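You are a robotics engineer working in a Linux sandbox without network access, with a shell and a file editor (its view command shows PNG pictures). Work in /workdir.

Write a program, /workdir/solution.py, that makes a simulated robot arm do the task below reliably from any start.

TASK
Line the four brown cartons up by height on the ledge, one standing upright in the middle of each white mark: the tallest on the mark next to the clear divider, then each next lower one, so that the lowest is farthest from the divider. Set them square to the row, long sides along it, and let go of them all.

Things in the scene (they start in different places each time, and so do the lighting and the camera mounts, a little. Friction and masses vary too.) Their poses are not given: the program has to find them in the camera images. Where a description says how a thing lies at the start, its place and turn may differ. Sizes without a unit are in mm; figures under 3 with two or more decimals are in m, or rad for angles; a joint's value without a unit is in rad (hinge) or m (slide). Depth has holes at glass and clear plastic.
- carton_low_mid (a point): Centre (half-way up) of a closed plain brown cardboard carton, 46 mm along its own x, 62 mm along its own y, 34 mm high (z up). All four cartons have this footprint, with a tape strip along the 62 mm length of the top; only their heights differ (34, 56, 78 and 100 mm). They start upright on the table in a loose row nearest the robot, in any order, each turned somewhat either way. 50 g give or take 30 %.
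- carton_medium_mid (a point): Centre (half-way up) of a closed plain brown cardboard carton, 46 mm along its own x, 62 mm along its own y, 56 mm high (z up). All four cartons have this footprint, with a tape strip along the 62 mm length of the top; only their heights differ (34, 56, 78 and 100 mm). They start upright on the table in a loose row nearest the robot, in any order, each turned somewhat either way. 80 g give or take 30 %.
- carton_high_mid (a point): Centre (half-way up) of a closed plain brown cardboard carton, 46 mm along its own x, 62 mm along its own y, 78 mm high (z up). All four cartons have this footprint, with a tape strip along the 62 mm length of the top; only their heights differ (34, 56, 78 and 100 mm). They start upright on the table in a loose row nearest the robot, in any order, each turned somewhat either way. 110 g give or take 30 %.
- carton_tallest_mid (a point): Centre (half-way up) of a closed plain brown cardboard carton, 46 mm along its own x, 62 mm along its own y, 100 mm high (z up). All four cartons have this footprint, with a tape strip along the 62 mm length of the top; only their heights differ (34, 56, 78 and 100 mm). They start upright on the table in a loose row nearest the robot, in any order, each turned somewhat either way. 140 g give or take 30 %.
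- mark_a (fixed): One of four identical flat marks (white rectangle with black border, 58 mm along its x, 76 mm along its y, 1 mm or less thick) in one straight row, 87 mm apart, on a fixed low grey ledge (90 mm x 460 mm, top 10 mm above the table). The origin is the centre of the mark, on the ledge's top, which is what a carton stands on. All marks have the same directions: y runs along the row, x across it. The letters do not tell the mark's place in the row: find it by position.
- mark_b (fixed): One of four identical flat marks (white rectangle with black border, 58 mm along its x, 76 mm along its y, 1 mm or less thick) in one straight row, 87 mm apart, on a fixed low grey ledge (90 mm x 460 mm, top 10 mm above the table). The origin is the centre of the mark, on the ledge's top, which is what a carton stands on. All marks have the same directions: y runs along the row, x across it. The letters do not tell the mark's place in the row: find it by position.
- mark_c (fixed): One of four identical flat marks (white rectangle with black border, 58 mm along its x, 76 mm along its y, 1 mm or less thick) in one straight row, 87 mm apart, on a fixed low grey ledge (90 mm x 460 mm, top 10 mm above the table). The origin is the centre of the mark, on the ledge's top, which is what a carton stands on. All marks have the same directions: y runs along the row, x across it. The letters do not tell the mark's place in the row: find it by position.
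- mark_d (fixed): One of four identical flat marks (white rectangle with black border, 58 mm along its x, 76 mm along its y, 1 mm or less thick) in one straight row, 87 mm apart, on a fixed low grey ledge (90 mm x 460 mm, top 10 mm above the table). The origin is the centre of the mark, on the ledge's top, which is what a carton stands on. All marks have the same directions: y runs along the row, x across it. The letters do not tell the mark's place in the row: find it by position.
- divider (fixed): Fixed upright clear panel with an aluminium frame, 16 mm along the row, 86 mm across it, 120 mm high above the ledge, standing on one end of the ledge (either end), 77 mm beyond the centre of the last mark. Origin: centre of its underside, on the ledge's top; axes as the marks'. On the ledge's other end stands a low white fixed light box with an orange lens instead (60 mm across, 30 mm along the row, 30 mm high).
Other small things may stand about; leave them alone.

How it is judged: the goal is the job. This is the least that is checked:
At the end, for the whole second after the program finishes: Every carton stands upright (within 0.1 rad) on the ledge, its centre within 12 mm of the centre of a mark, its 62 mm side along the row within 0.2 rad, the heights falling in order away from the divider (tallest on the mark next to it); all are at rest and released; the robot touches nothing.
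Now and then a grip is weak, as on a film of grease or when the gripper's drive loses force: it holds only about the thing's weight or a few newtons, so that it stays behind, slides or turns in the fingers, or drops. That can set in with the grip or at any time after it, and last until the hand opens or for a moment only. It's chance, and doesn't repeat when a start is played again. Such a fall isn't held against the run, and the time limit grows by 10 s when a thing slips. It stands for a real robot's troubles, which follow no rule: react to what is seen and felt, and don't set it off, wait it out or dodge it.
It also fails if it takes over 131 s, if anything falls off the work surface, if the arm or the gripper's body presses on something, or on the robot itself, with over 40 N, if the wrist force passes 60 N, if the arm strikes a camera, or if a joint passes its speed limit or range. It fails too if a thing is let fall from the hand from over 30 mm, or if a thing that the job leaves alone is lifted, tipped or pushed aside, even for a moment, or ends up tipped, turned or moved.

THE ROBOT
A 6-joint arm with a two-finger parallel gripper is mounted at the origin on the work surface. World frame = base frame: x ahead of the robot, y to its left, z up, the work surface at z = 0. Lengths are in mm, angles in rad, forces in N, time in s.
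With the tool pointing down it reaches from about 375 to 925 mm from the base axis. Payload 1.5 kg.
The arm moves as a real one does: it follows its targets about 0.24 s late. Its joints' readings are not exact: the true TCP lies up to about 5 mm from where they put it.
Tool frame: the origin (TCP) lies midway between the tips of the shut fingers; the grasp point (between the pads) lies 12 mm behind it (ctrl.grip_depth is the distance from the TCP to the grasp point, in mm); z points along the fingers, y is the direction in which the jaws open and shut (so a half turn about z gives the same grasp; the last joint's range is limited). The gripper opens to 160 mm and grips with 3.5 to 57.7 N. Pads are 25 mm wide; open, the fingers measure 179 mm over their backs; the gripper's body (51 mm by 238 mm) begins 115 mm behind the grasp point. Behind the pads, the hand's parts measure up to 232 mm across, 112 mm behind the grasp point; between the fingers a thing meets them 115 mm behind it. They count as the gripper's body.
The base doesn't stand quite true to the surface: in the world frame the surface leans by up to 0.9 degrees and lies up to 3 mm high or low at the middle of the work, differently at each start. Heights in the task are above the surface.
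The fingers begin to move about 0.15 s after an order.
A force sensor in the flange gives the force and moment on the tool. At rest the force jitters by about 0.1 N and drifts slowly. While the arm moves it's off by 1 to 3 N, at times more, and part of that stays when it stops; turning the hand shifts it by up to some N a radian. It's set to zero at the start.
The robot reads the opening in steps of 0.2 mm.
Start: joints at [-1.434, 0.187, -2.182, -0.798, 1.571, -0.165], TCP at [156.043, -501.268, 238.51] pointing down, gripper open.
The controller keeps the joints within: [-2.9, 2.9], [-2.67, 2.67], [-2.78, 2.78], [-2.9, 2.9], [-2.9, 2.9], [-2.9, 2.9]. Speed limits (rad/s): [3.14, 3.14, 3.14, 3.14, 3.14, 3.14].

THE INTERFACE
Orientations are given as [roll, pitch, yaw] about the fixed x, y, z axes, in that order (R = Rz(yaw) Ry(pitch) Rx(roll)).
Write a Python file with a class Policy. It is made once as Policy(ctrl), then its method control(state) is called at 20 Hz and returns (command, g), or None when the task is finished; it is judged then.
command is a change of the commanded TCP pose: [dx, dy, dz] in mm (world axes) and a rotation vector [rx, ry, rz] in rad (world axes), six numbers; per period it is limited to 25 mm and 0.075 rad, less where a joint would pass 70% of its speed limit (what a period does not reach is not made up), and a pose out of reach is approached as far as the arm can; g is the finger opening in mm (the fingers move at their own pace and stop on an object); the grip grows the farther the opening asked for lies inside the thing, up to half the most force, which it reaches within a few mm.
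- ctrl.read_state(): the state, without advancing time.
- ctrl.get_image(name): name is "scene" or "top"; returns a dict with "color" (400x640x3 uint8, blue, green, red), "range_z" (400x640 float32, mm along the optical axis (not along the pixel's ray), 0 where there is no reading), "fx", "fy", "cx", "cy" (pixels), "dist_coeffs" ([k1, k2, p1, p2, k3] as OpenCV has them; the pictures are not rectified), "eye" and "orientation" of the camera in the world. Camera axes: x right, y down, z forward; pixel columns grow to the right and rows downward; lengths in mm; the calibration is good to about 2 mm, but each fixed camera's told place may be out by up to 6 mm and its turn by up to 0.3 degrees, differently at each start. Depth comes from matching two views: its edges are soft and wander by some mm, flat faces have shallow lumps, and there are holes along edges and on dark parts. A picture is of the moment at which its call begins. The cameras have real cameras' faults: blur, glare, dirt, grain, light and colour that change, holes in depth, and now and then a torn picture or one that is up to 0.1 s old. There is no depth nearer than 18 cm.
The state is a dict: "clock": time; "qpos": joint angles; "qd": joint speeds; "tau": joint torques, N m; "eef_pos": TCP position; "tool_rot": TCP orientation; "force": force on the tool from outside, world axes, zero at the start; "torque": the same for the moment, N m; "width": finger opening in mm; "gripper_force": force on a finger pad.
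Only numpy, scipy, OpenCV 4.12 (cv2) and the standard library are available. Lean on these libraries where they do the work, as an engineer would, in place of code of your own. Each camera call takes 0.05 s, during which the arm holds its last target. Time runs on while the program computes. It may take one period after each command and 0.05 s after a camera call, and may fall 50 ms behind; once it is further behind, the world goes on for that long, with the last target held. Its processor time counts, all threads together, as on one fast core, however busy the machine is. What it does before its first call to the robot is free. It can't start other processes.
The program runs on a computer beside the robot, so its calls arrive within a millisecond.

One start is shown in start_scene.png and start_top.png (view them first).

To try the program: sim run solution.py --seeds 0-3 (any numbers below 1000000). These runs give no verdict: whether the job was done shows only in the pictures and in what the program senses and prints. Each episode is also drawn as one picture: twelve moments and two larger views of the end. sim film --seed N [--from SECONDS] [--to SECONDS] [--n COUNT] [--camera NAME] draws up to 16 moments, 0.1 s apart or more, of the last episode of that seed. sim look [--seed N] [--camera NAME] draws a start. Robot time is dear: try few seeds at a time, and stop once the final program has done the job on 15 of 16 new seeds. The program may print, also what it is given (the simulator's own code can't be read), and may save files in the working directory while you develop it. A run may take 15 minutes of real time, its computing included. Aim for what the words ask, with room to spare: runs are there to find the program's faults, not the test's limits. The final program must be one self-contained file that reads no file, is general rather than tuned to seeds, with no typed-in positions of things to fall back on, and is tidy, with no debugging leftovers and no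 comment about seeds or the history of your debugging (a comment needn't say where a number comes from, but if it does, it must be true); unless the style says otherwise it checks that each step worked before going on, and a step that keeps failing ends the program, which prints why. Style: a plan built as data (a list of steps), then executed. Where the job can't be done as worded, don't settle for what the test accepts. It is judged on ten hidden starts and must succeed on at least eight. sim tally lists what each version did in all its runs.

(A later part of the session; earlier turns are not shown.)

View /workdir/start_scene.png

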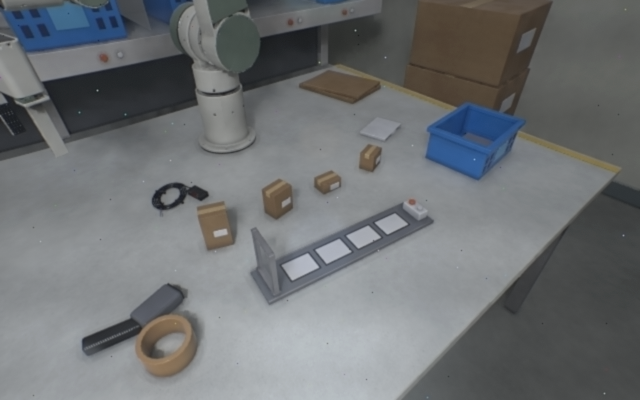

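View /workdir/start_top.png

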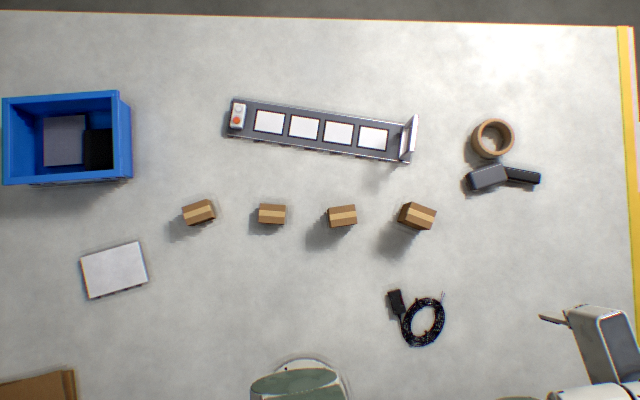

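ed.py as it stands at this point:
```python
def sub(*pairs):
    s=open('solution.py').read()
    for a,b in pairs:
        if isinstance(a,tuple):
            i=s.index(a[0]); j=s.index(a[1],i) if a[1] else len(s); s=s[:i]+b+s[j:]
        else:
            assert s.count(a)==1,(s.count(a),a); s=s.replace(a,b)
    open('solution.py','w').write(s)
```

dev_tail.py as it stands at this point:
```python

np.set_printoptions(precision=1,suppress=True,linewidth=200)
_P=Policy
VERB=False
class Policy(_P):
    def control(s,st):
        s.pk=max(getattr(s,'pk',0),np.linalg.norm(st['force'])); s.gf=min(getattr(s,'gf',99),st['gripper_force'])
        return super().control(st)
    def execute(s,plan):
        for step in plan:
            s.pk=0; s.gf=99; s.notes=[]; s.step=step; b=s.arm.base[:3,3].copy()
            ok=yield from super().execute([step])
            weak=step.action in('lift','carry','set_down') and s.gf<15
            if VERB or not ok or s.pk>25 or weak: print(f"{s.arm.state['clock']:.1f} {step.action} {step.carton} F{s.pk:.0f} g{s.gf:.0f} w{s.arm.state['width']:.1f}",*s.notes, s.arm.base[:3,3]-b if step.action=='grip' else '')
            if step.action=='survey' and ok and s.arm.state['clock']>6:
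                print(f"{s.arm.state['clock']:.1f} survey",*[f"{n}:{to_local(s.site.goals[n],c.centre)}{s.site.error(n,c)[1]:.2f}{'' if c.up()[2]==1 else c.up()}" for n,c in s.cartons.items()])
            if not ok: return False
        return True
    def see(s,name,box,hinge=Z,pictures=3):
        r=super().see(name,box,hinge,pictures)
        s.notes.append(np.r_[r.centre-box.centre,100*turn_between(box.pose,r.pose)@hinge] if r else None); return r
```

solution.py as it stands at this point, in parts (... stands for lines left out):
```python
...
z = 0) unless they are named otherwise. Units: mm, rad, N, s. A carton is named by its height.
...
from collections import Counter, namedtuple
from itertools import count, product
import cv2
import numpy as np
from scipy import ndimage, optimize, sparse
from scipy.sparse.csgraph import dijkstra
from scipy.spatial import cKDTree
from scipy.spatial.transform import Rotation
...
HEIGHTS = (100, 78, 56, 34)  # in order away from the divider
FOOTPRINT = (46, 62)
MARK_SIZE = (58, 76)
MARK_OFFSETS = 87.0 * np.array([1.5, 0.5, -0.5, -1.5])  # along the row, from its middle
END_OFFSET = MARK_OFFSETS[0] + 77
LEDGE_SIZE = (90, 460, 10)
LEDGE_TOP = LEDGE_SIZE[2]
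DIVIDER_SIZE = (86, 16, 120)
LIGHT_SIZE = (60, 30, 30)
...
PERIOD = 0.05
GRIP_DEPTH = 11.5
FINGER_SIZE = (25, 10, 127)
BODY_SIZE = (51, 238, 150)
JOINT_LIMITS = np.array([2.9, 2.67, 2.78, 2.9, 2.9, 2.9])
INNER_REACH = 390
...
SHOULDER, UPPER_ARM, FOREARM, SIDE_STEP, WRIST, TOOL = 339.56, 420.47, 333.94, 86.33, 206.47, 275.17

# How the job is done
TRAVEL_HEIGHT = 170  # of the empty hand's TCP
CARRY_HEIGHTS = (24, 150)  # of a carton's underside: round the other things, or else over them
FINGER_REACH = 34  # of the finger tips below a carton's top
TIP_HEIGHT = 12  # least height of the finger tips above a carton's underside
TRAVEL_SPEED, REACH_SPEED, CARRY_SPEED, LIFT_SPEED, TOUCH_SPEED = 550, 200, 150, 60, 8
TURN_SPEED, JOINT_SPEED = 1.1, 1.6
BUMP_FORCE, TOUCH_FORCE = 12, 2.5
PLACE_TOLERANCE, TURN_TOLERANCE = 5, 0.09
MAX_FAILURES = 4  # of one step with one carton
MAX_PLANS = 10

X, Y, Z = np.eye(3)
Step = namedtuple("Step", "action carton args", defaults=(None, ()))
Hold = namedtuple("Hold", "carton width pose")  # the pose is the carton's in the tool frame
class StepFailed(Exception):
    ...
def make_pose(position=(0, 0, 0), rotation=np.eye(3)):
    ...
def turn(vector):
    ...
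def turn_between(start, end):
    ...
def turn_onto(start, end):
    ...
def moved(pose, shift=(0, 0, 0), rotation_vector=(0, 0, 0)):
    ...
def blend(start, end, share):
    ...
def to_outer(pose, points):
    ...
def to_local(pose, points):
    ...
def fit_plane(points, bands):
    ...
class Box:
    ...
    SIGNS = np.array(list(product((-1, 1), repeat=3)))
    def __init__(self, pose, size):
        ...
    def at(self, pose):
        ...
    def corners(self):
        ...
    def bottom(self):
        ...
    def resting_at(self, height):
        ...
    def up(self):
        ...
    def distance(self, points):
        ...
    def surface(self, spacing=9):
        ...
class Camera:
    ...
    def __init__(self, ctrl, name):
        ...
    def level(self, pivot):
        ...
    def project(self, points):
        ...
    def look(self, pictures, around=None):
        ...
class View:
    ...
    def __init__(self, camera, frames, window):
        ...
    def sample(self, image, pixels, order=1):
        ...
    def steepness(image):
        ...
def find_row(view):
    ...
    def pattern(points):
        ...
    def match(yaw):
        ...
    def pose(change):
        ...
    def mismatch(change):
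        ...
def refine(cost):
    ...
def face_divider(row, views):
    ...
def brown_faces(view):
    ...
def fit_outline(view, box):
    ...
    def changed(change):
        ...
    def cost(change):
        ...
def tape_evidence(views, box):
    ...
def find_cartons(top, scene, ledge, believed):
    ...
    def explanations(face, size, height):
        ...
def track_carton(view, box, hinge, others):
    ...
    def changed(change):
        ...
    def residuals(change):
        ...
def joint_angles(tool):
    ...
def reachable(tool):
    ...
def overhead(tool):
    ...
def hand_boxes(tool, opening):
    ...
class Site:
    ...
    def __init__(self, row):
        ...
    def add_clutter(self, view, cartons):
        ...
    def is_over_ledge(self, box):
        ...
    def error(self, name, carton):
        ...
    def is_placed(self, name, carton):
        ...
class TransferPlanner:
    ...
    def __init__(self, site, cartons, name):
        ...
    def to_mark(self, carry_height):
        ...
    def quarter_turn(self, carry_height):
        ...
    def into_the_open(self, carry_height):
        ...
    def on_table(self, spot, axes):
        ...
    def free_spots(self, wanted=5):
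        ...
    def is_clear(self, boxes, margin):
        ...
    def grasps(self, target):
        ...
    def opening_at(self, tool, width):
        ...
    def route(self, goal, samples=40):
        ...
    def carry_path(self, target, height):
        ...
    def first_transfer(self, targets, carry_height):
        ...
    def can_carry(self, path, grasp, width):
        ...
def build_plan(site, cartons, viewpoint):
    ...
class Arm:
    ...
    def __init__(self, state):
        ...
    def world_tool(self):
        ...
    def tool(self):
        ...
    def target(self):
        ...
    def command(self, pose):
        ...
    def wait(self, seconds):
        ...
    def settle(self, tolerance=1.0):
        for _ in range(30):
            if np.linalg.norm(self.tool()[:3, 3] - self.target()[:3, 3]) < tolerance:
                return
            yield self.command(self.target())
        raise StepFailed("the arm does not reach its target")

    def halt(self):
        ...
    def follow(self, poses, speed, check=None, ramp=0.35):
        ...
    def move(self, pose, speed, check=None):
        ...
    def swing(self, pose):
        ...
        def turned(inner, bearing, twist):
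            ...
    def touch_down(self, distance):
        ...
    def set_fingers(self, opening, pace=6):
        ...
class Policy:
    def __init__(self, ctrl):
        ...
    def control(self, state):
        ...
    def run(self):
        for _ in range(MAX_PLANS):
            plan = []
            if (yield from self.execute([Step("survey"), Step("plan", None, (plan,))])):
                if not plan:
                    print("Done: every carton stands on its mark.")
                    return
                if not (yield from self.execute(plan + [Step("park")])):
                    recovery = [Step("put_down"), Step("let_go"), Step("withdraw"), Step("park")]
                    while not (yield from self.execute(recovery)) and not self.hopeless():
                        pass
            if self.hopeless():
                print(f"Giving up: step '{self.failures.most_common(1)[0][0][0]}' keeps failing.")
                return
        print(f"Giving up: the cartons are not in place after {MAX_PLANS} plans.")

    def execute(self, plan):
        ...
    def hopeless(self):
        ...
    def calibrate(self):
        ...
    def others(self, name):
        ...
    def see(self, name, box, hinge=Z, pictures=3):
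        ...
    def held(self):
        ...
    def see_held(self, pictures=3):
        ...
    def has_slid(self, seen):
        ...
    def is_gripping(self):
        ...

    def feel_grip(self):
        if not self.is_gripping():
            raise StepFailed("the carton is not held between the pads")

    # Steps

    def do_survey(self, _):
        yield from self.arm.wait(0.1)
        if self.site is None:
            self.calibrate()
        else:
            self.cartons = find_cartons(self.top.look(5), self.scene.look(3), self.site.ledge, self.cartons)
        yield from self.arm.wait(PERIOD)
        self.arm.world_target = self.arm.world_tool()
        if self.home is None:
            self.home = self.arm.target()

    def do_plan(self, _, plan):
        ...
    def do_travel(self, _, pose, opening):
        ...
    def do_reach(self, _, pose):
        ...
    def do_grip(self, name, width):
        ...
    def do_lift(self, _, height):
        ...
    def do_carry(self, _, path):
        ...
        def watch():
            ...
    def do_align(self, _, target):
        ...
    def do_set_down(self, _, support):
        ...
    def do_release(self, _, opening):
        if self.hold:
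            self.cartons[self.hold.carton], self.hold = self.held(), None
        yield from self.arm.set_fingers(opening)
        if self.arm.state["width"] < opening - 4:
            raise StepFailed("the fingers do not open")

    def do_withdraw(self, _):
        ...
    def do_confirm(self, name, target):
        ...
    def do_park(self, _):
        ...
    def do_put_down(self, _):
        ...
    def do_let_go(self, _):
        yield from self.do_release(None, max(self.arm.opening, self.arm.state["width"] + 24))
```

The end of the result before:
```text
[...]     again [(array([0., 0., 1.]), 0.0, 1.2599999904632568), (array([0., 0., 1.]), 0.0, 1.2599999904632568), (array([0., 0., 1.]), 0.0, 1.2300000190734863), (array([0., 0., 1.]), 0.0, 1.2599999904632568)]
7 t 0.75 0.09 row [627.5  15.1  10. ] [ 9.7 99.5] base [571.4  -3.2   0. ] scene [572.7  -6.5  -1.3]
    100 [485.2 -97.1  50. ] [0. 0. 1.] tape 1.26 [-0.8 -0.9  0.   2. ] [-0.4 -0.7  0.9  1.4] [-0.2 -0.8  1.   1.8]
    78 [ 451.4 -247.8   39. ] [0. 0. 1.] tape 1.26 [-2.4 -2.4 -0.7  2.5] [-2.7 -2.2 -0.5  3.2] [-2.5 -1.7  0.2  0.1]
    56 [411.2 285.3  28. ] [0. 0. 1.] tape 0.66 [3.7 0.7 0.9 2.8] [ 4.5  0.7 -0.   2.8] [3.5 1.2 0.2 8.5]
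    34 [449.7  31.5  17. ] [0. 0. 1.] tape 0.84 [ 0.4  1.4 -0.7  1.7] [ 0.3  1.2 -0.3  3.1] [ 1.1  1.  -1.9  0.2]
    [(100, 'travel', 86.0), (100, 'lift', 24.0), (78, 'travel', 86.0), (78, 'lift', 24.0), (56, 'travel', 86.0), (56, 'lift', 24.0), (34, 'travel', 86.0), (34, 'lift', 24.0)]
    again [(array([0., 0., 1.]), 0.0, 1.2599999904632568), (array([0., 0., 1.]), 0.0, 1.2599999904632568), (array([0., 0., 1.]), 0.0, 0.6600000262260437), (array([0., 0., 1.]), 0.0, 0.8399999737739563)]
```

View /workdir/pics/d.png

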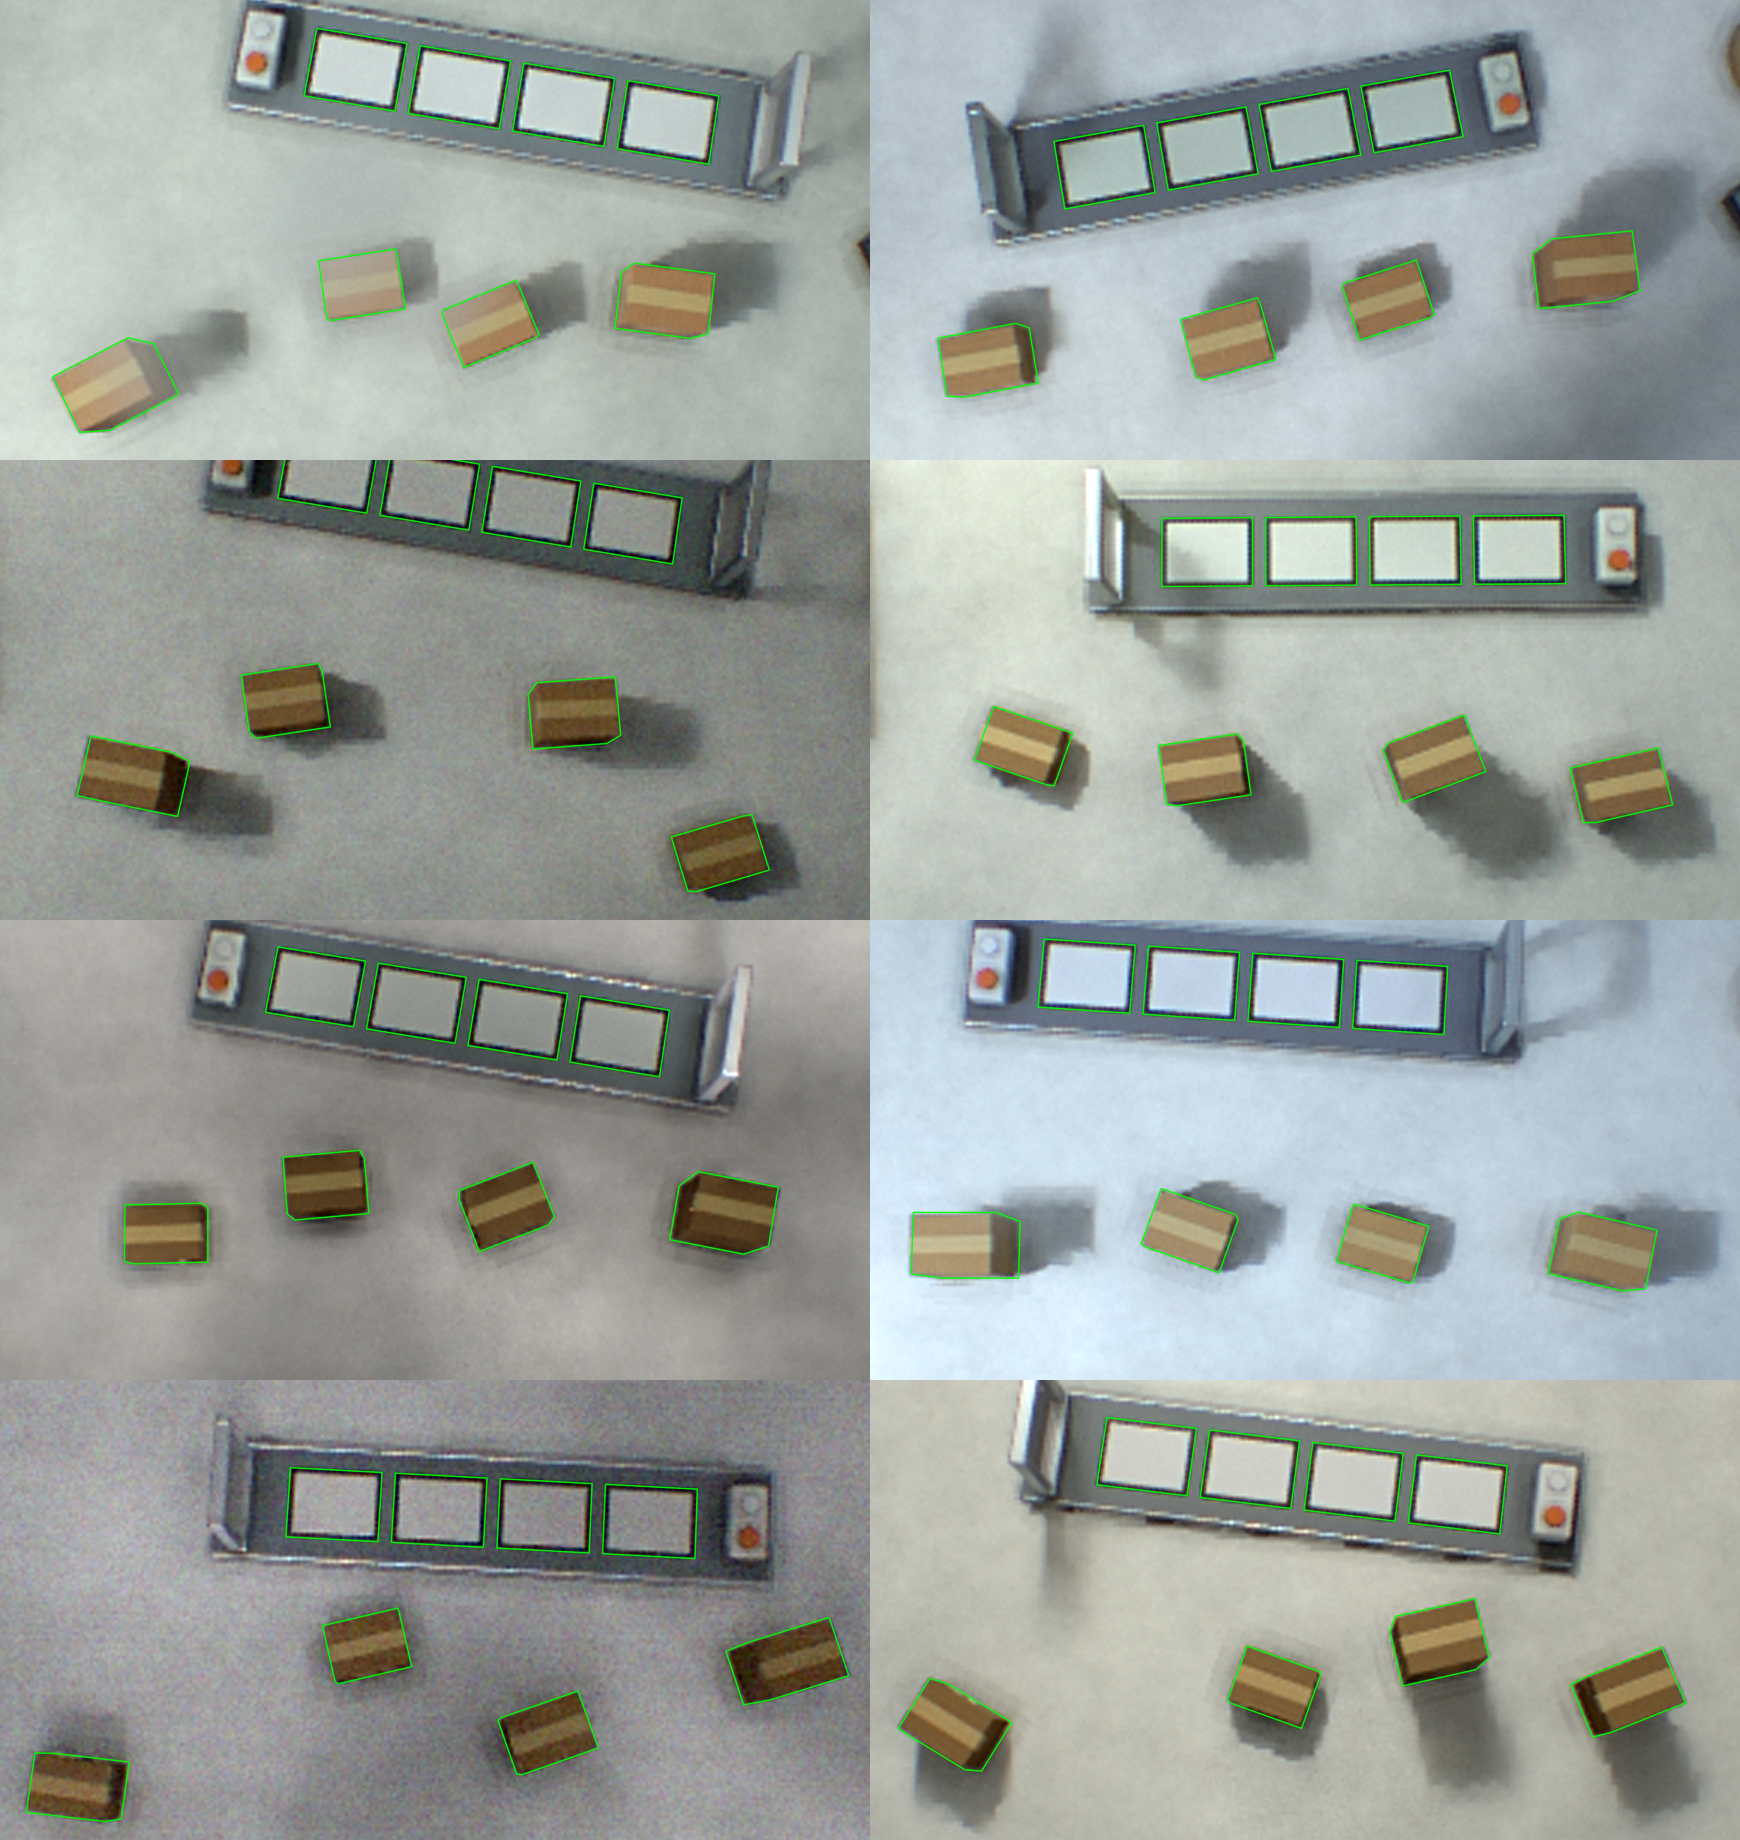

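```bash
cd /workdir; cat solution.py dev_tail.py | sed 's/^VERB=False/VERB=True/' > dev.py; sim run dev.py --seeds 0-1
```

```text
seed 0: ran (16.63 s, 0.53 s of it while the program computed)
  peaks (forces smoothed over 0.04 s; joint_speed as a share of its limit): {'wrist_N': 1.93, 'joint_speed': 0.36}
  printed:
    1.6 survey None F1 g0 w160.0 
    1.6 plan None F0 g0 w160.0 
    4.8 s: step 'travel' (34 mm carton) failed: the arm does not reach its target.
    4.8 travel 34 F3 g0 w86.0 
    5.1 put_down None F1 g0 w86.0 
    5.6 let_go None F1 g0 w109.9 
    7.4 s: step 'withdraw' failed: the arm does not reach its target.
    7.4 withdraw None F1 g0 w110.1 
    7.7 put_down None F1 g0 w110.1 
    8.3 let_go None F2 g0 w134.0 
    10.1 s: step 'withdraw' failed: the arm does not reach its target.
    10.1 withdraw None F1 g0 w134.2 
    10.4 put_down None F1 g0 w134.2 
    11.0 let_go None F1 g0 w158.1 
    12.8 s: step 'withdraw' failed: the arm does not reach its target.
    12.8 withdraw None F1 g0 w158.3 
    13.1 put_down None F1 g0 w158.3 
    13.6 s: step 'let_go' failed: the fingers do not open.
    13.6 let_go None F1 g0 w160.0 
    13.9 put_down None F1 g0 w160.0 
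    14.2 s: step 'let_go' failed: the fingers do not open.
    14.2 let_go None F1 g0 w160.0 
    14.5 put_down None F2 g0 w160.0 
    14.8 s: step 'let_go' failed: the fingers do not open.
    14.8 let_go None F1 g0 w160.0 
    15.1 put_down None F1 g0 w160.0 
    15.3 s: step 'let_go' failed: the fingers do not open.
    15.3 let_go None F1 g0 w160.0 
    Giving up: step 'let_go' keeps failing.
seed 1: ran (16.16 s, 0.51 s of it while the program computed)
  peaks (forces smoothed over 0.04 s; joint_speed as a share of its limit): {'wrist_N': 1.79, 'joint_speed': 0.38}
  printed:
    1.6 survey None F0 g0 w160.0 
    1.6 plan None F0 g0 w160.0 
    4.3 s: step 'travel' (100 mm carton) failed: the arm does not reach its target.
    4.3 travel 100 F3 g0 w86.0 
    4.6 put_down None F1 g0 w86.0 
    5.1 let_go None F1 g0 w109.9 
    7.0 s: step 'withdraw' failed: the arm does not reach its target.
    7.0 withdraw None F1 g0 w110.1 
    7.3 put_down None F1 g0 w110.1 
    7.8 let_go None F1 g0 w134.0 
    9.7 s: step 'withdraw' failed: the arm does not reach its target.
    9.7 withdraw None F1 g0 w134.2 
    10.0 put_down None F1 g0 w134.2 
    10.5 let_go None F1 g0 w158.1 
    12.4 s: step 'withdraw' failed: the arm does not reach its target.
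    12.4 withdraw None F1 g0 w158.3 
    12.7 put_down None F1 g0 w158.3 
    13.2 s: step 'let_go' failed: the fingers do not open.
    13.2 let_go None F1 g0 w160.0 
    13.5 put_down None F1 g0 w160.0 
    13.8 s: step 'let_go' failed: the fingers do not open.
    13.8 let_go None F1 g0 w160.0 
    14.1 put_down None F1 g0 w160.0 
    14.3 s: step 'let_go' failed: the fingers do not open.
    14.3 let_go None F1 g0 w160.0 
    14.6 put_down None F1 g0 w160.0 
    14.9 s: step 'let_go' failed: the fingers do not open.
    14.9 let_go None F1 g0 w160.0 
    Giving up: step 'let_go' keeps failing.
seed 0 drawn, picture: /workdir/pics/film_12_0.png
seed 1 drawn, picture: /workdir/pics/film_12_1.png
2 run
```

```bash
cd /workdir; python3 - <<'E'
from ed import sub
sub(("= 550, 200","= 440, 200"),
('''        raise StepFailed("the arm does not reach its target")''','''        self.world_target = self.world_tool()  # the controller does not make up what it cut short
        raise StepFailed("the arm does not reach its target")'''),
("        yield from self.do_release(None, max(self.arm.opening, self.arm.state[\"width\"] + 24))",
"        if self.hold:\n            yield from self.do_release(None, max(self.hold.width, self.arm.state[\"width\"]) + 24)"),
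("        if self.hold:\n            self.cartons[self.hold","        if self.hold:\n            self.cartons[self.hold"))
E
cat solution.py dev_tail.py | sed 's/^VERB=False/VERB=True/' > dev.py; sim run dev.py --seeds 0
```

```text
seed 0: ran (56.18 s, 0.92 s of it while the program computed)
  peaks (forces smoothed over 0.04 s; joint_speed as a share of its limit): {'wrist_N': 9.21, 'joint_speed': 0.42}
  printed:
    1.4 survey None F1 g0 w160.0 
    1.5 plan None F0 g0 w160.0 
    5.0 s: step 'travel' (34 mm carton) failed: the arm does not reach its target.
    5.0 travel 34 F2 g0 w86.0 
    5.2 put_down None F1 g0 w86.0 
    5.2 let_go None F0 g99 w86.0 
    5.6 withdraw None F1 g0 w86.0 
    7.7 park None F3 g0 w86.0 
    8.4 survey None F1 g0 w86.0 
    8.4 survey 100:[ 286.7 -393.8  -10. ]0.65 78:[149.6 101.1 -10. ]0.04 56:[189.8  56.2 -10. ]0.56 34:[175.2  37.4 -10. ]0.33
    8.5 plan None F1 g0 w86.0 
    10.7 travel 34 F3 g0 w86.0 
    12.0 reach 34 F2 g0 w86.0 
    12.8 grip 34 F1 g0 w45.8 [-0.2 -2.7 -0.3  2.1] [-0.6 -2.9 -0.5 -2.1] [-0.4 -0.1  0. ]
    13.8 lift 34 F2 g29 w45.8 [-0.2 -4.4  0.4 -4.7] 
    16.1 carry 34 F4 g29 w45.8 [ 0.4 -2.5  0.9 -6.3] [-1.3 -2.1 -0.1 -1.8] [-2.5 -2.2  1.5 -4.6] 
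    16.1 align 34 F0 g99 w45.8 [-3.  -0.3 -1.2  1.2] 
    17.7 set_down 34 F3 g29 w45.8 
    18.4 release 34 F7 g0 w85.8 
    19.3 withdraw 34 F3 g0 w86.0 
    19.5 confirm 34 F3 g0 w86.0 [-1.3 -0.7  1.5  0.6] 
    20.7 travel 56 F4 g0 w86.0 
    22.0 reach 56 F2 g0 w86.0 
    22.8 grip 56 F1 g0 w45.8 [-0.4 -0.4 -0.8  0.7] [ 0.8 -0.1 -0.6  2.2] [0.6 0.2 0. ]
    23.8 lift 56 F2 g29 w45.8 [-0.3  0.7  0.9 -3.5] 
    26.2 carry 56 F3 g29 w45.8 [-1.3 -0.4  1.  -0.3] [-1.2  0.1 -1.4  1.6] [-0.  -0.5 -0.6  3.5] [-1.2 -0.2 -2.2  4.1] 
    26.2 align 56 F0 g99 w45.8 [-1.  -0.4 -0.8 -7.6] 
    27.8 set_down 56 F5 g29 w45.8 
    28.6 release 56 F8 g0 w85.8 
    29.5 withdraw 56 F3 g0 w86.0 
    29.7 confirm 56 F3 g0 w86.0 [-1.1 -0.8 -0.3  4.7] 
    30.9 travel 78 F4 g0 w86.0 
    32.1 reach 78 F3 g0 w86.0 
    32.9 grip 78 F2 g0 w45.8 [ 1.7  3.4  0.6 -7.1] [-0.7  2.8  0.5 -0.3] [-0.7  0.1  0. ]
    33.9 lift 78 F3 g29 w45.8 [ 0.1  3.5  0.4 -3.5] 
    36.2 carry 78 F3 g29 w45.8 [-0.3  3.8 -0.2 -1. ] [ 0.2  2.5 -0.3 -0.2] [-1.2  2.1 -1.1  3.9] 
    36.2 align 78 F0 g99 w45.8 [-0.6 -0.  -1.5  1.6] 
    37.9 set_down 78 F7 g29 w45.8 
    38.6 release 78 F10 g0 w85.8 
    39.4 withdraw 78 F4 g0 w86.0 
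    39.6 confirm 78 F3 g0 w86.0 [-0.2 -1.   1.1  2.1] 
    41.2 travel 100 F4 g0 w86.0 
    42.3 reach 100 F2 g0 w86.0 
    43.1 grip 100 F2 g0 w45.8 [-0.1 -0.   1.8 -6.5] [-1.1  0.1  1.8 -7.7] [-0.2 -0.1  0. ]
    44.1 lift 100 F3 g29 w45.8 [-1.7 -0.9 -0.8  2.4] 
    49.1 carry 100 F4 g29 w45.8 [-1.4 -0.7 -0.4  2.5] [-2.4  0.2 -2.1 -2.9] [-1.8  0.4 -1.1 -0.2] [ 1.2  0.  -1.2 -0.5] [1.  1.8 1.1 0.7] [-0.   1.1 -0.3  5.3] [ 1.4  1.4 -0.7  0.1] [-0.3  1.3 -1.6 -1.1] [-0.9  0.  -3.1  4.1] [ 0.4  3.3 -1.3 -6.1] [-0.6  3.  -2.   2.7] 
    49.1 align 100 F0 g99 w45.8 [ 1.5  4.3 -2.6 -1.3] 
    50.5 set_down 100 F3 g29 w45.8 
    51.2 release 100 F3 g0 w85.8 
    52.0 withdraw 100 F4 g0 w86.0 
    52.2 confirm 100 F2 g0 w86.0 [1.1 3.3 0.5 1.9] 
    54.0 park None F4 g0 w86.0 
    54.8 survey None F2 g0 w86.0 
    54.8 survey 100:[-0.9 -1.   0. ]0.04 78:[-1.   1.9  0. ]0.04 56:[-0.3 -0.9  0. ]0.03 34:[-1.  -1.1  0. ]0.03
    54.9 plan None F1 g0 w86.0 
    Done: every carton stands on its mark.
seed 0 drawn, picture: /workdir/pics/film_13_0.png
1 run
```

```bash
cd /workdir; python3 - <<'E'
from ed import sub
sub(('''        self.arm.world_target = self.arm.world_tool()
        if self.home is None:
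            self.home = self.arm.target()
''',''),
("    def do_survey(self, _):",'''    def do_wake(self, _):
        """The arm starts sagging below its target: move it a little to learn where the target is."""
        yield from self.arm.move(moved(self.arm.target(), 15 * Z), LIFT_SPEED)
        yield from self.arm.wait(1.2)
        self.home = self.arm.world_target = self.arm.world_tool()

    def do_survey(self, _):'''),
("        for _ in range(MAX_PLANS):","        if not (yield from self.execute([Step(\"wake\")])):\n            return\n        for _ in range(MAX_PLANS):"))
s=open('dev_tail.py').read()
s=s.replace("{s.site.error(n,c)[1]:.2f}","{np.arctan((lambda v:v[1]/v[0])(c.axes[:,0]@s.site.row[:3,:3])):+.2f}")
s=s.replace("            if not ok: return False","            if step.action=='grip' and s.hand_fixes==1: print('track',s.arm.world_tool()[:3,3]-s.arm.world_target[:3,3],1000*turn_between(s.arm.target(),s.arm.tool()))\n            if not ok: return False")
open('dev_tail.py','w').write(s)
E
cat solution.py dev_tail.py > dev.py; sim run dev.py --seeds 1-4
```

View /workdir/pics/film_13_0.png

```text
seed 1: ran (76.49 s, 1.29 s of it while the program computed)
  peaks (forces smoothed over 0.04 s; joint_speed as a share of its limit): {'wrist_N': 12.14, 'joint_speed': 0.32}
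  printed:
    track [ 0.3 -0.1  0.3] [-0.3 -0.7  0. ]
    16.1 s: step 'confirm' (100 mm carton) failed: the carton is not seen where it was put.
    16.1 confirm 100 F0 g0 w86.0 [-1.4  9.2 -1.7 -1.2] 
    20.0 survey 100:[-3.1  8.   0. ]+0.01 78:[-162.4    8.   -10. ]+0.09 56:[-143.2  288.6  -10. ]+0.01 34:[-152.7   50.4  -10. ]+0.13
    47.1 carry 56 F2 g9 w45.8 [ 1.   4.3 -0.  -0.1] [ 0.4  4.2 -1.4  7.7] [-0.   2.7 -1.9 -6. ] [-0.2  6.  -1.7  1.1] None [ 2.5  3.7 -3.6 -4.4] [ 0.3  4.6 -3.9 -0.3] 
    62.6 survey 100:[ 0.4 -0.7  0. ]+0.01 78:[1.1 2.9 0. ]-0.02 56:[2.1 5.2 0. ]+0.01 34:[ 2.  -0.8 -0. ]+0.02
    75.1 survey 100:[ 0.4 -0.7  0. ]+0.01 78:[1.1 2.9 0. ]-0.02 56:[ 1.5 -2.6  0. ]+0.02 34:[ 2.  -0.8 -0. ]+0.01
    Done: every carton stands on its mark.
seed 2: ran (66.43 s, 1.07 s of it while the program computed)
  peaks (forces smoothed over 0.04 s; joint_speed as a share of its limit): {'wrist_N': 7.35, 'joint_speed': 0.35}
  printed:
    track [ 0.1 -0.3  0.2] [-0.8 -0.4 -0. ]
    52.0 survey 100:[ 1.  -4.3  0. ]+0.04 78:[1.5 1.  0. ]-0.01 56:[ 1.  -1.2  0. ]+0.04 34:[5.  0.6 0. ]+0.01
    65.1 survey 100:[ 1.  -4.2  0. ]+0.04 78:[ 1.6  1.1 -0. ]-0.01 56:[ 1.1 -1.2  0. ]+0.04 34:[ 1.6  0.4 -0. ]+0.02
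    Done: every carton stands on its mark.
seed 3: ran (52.18 s, 0.78 s of it while the program computed)
  peaks (forces smoothed over 0.04 s; joint_speed as a share of its limit): {'wrist_N': 9.94, 'joint_speed': 0.35}
  printed:
    track [ 0.2 -0.1  0.3] [-0.2 -0.9 -0.1]
    50.8 survey 100:[0.6 0.5 0. ]-0.01 78:[2.3 2.3 0. ]-0.00 56:[ 1.8 -1.2  0. ]-0.01 34:[1.2 1.5 0. ]-0.01
    Done: every carton stands on its mark.
seed 4: ran (59.58 s, 0.93 s of it while the program computed)
  peaks (forces smoothed over 0.04 s; joint_speed as a share of its limit): {'wrist_N': 8.78, 'joint_speed': 0.39}
  printed:
    track [0.7 0.2 0.4] [ 0.3 -1.6  0.1]
    9.1 s: step 'lift' (34 mm carton) failed: the carton stayed behind.
    9.1 lift 34 F2 g3 w45.8 [ -1.9   0.6 -22.2  -0.2] 
    14.4 survey 100:[139.8  99.  -10. ]-0.03 78:[162.3  14.8 -10. ]+0.53 56:[167.3 -45.3 -10. ]+0.25 34:[238.3 -80.2 -10. ]+0.20
    23.1 carry 34 F3 g5 w45.8 [-1.5  1.6 -1.2  2.2] [-1.8  1.9  0.2 -4.2] [ 1.   2.4 -0.7  5.6] [-1.2  5.  -2.   1.2] [ 0.6  1.7 -3.5 -1.1] 
    58.2 survey 100:[0.5 2.8 0. ]-0.01 78:[0.4 1.  0. ]+0.00 56:[-0.  -1.4  0. ]-0.02 34:[-0.4 -1.9  0. ]+0.00
    Done: every carton stands on its mark.
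seed 1 drawn, picture: /workdir/pics/film_17_1.png
seed 2 drawn, picture: /workdir/pics/film_17_2.png
seed 3 drawn, picture: /workdir/pics/film_17_3.png
seed 4 drawn, picture: /workdir/pics/film_17_4.png
4 run
```

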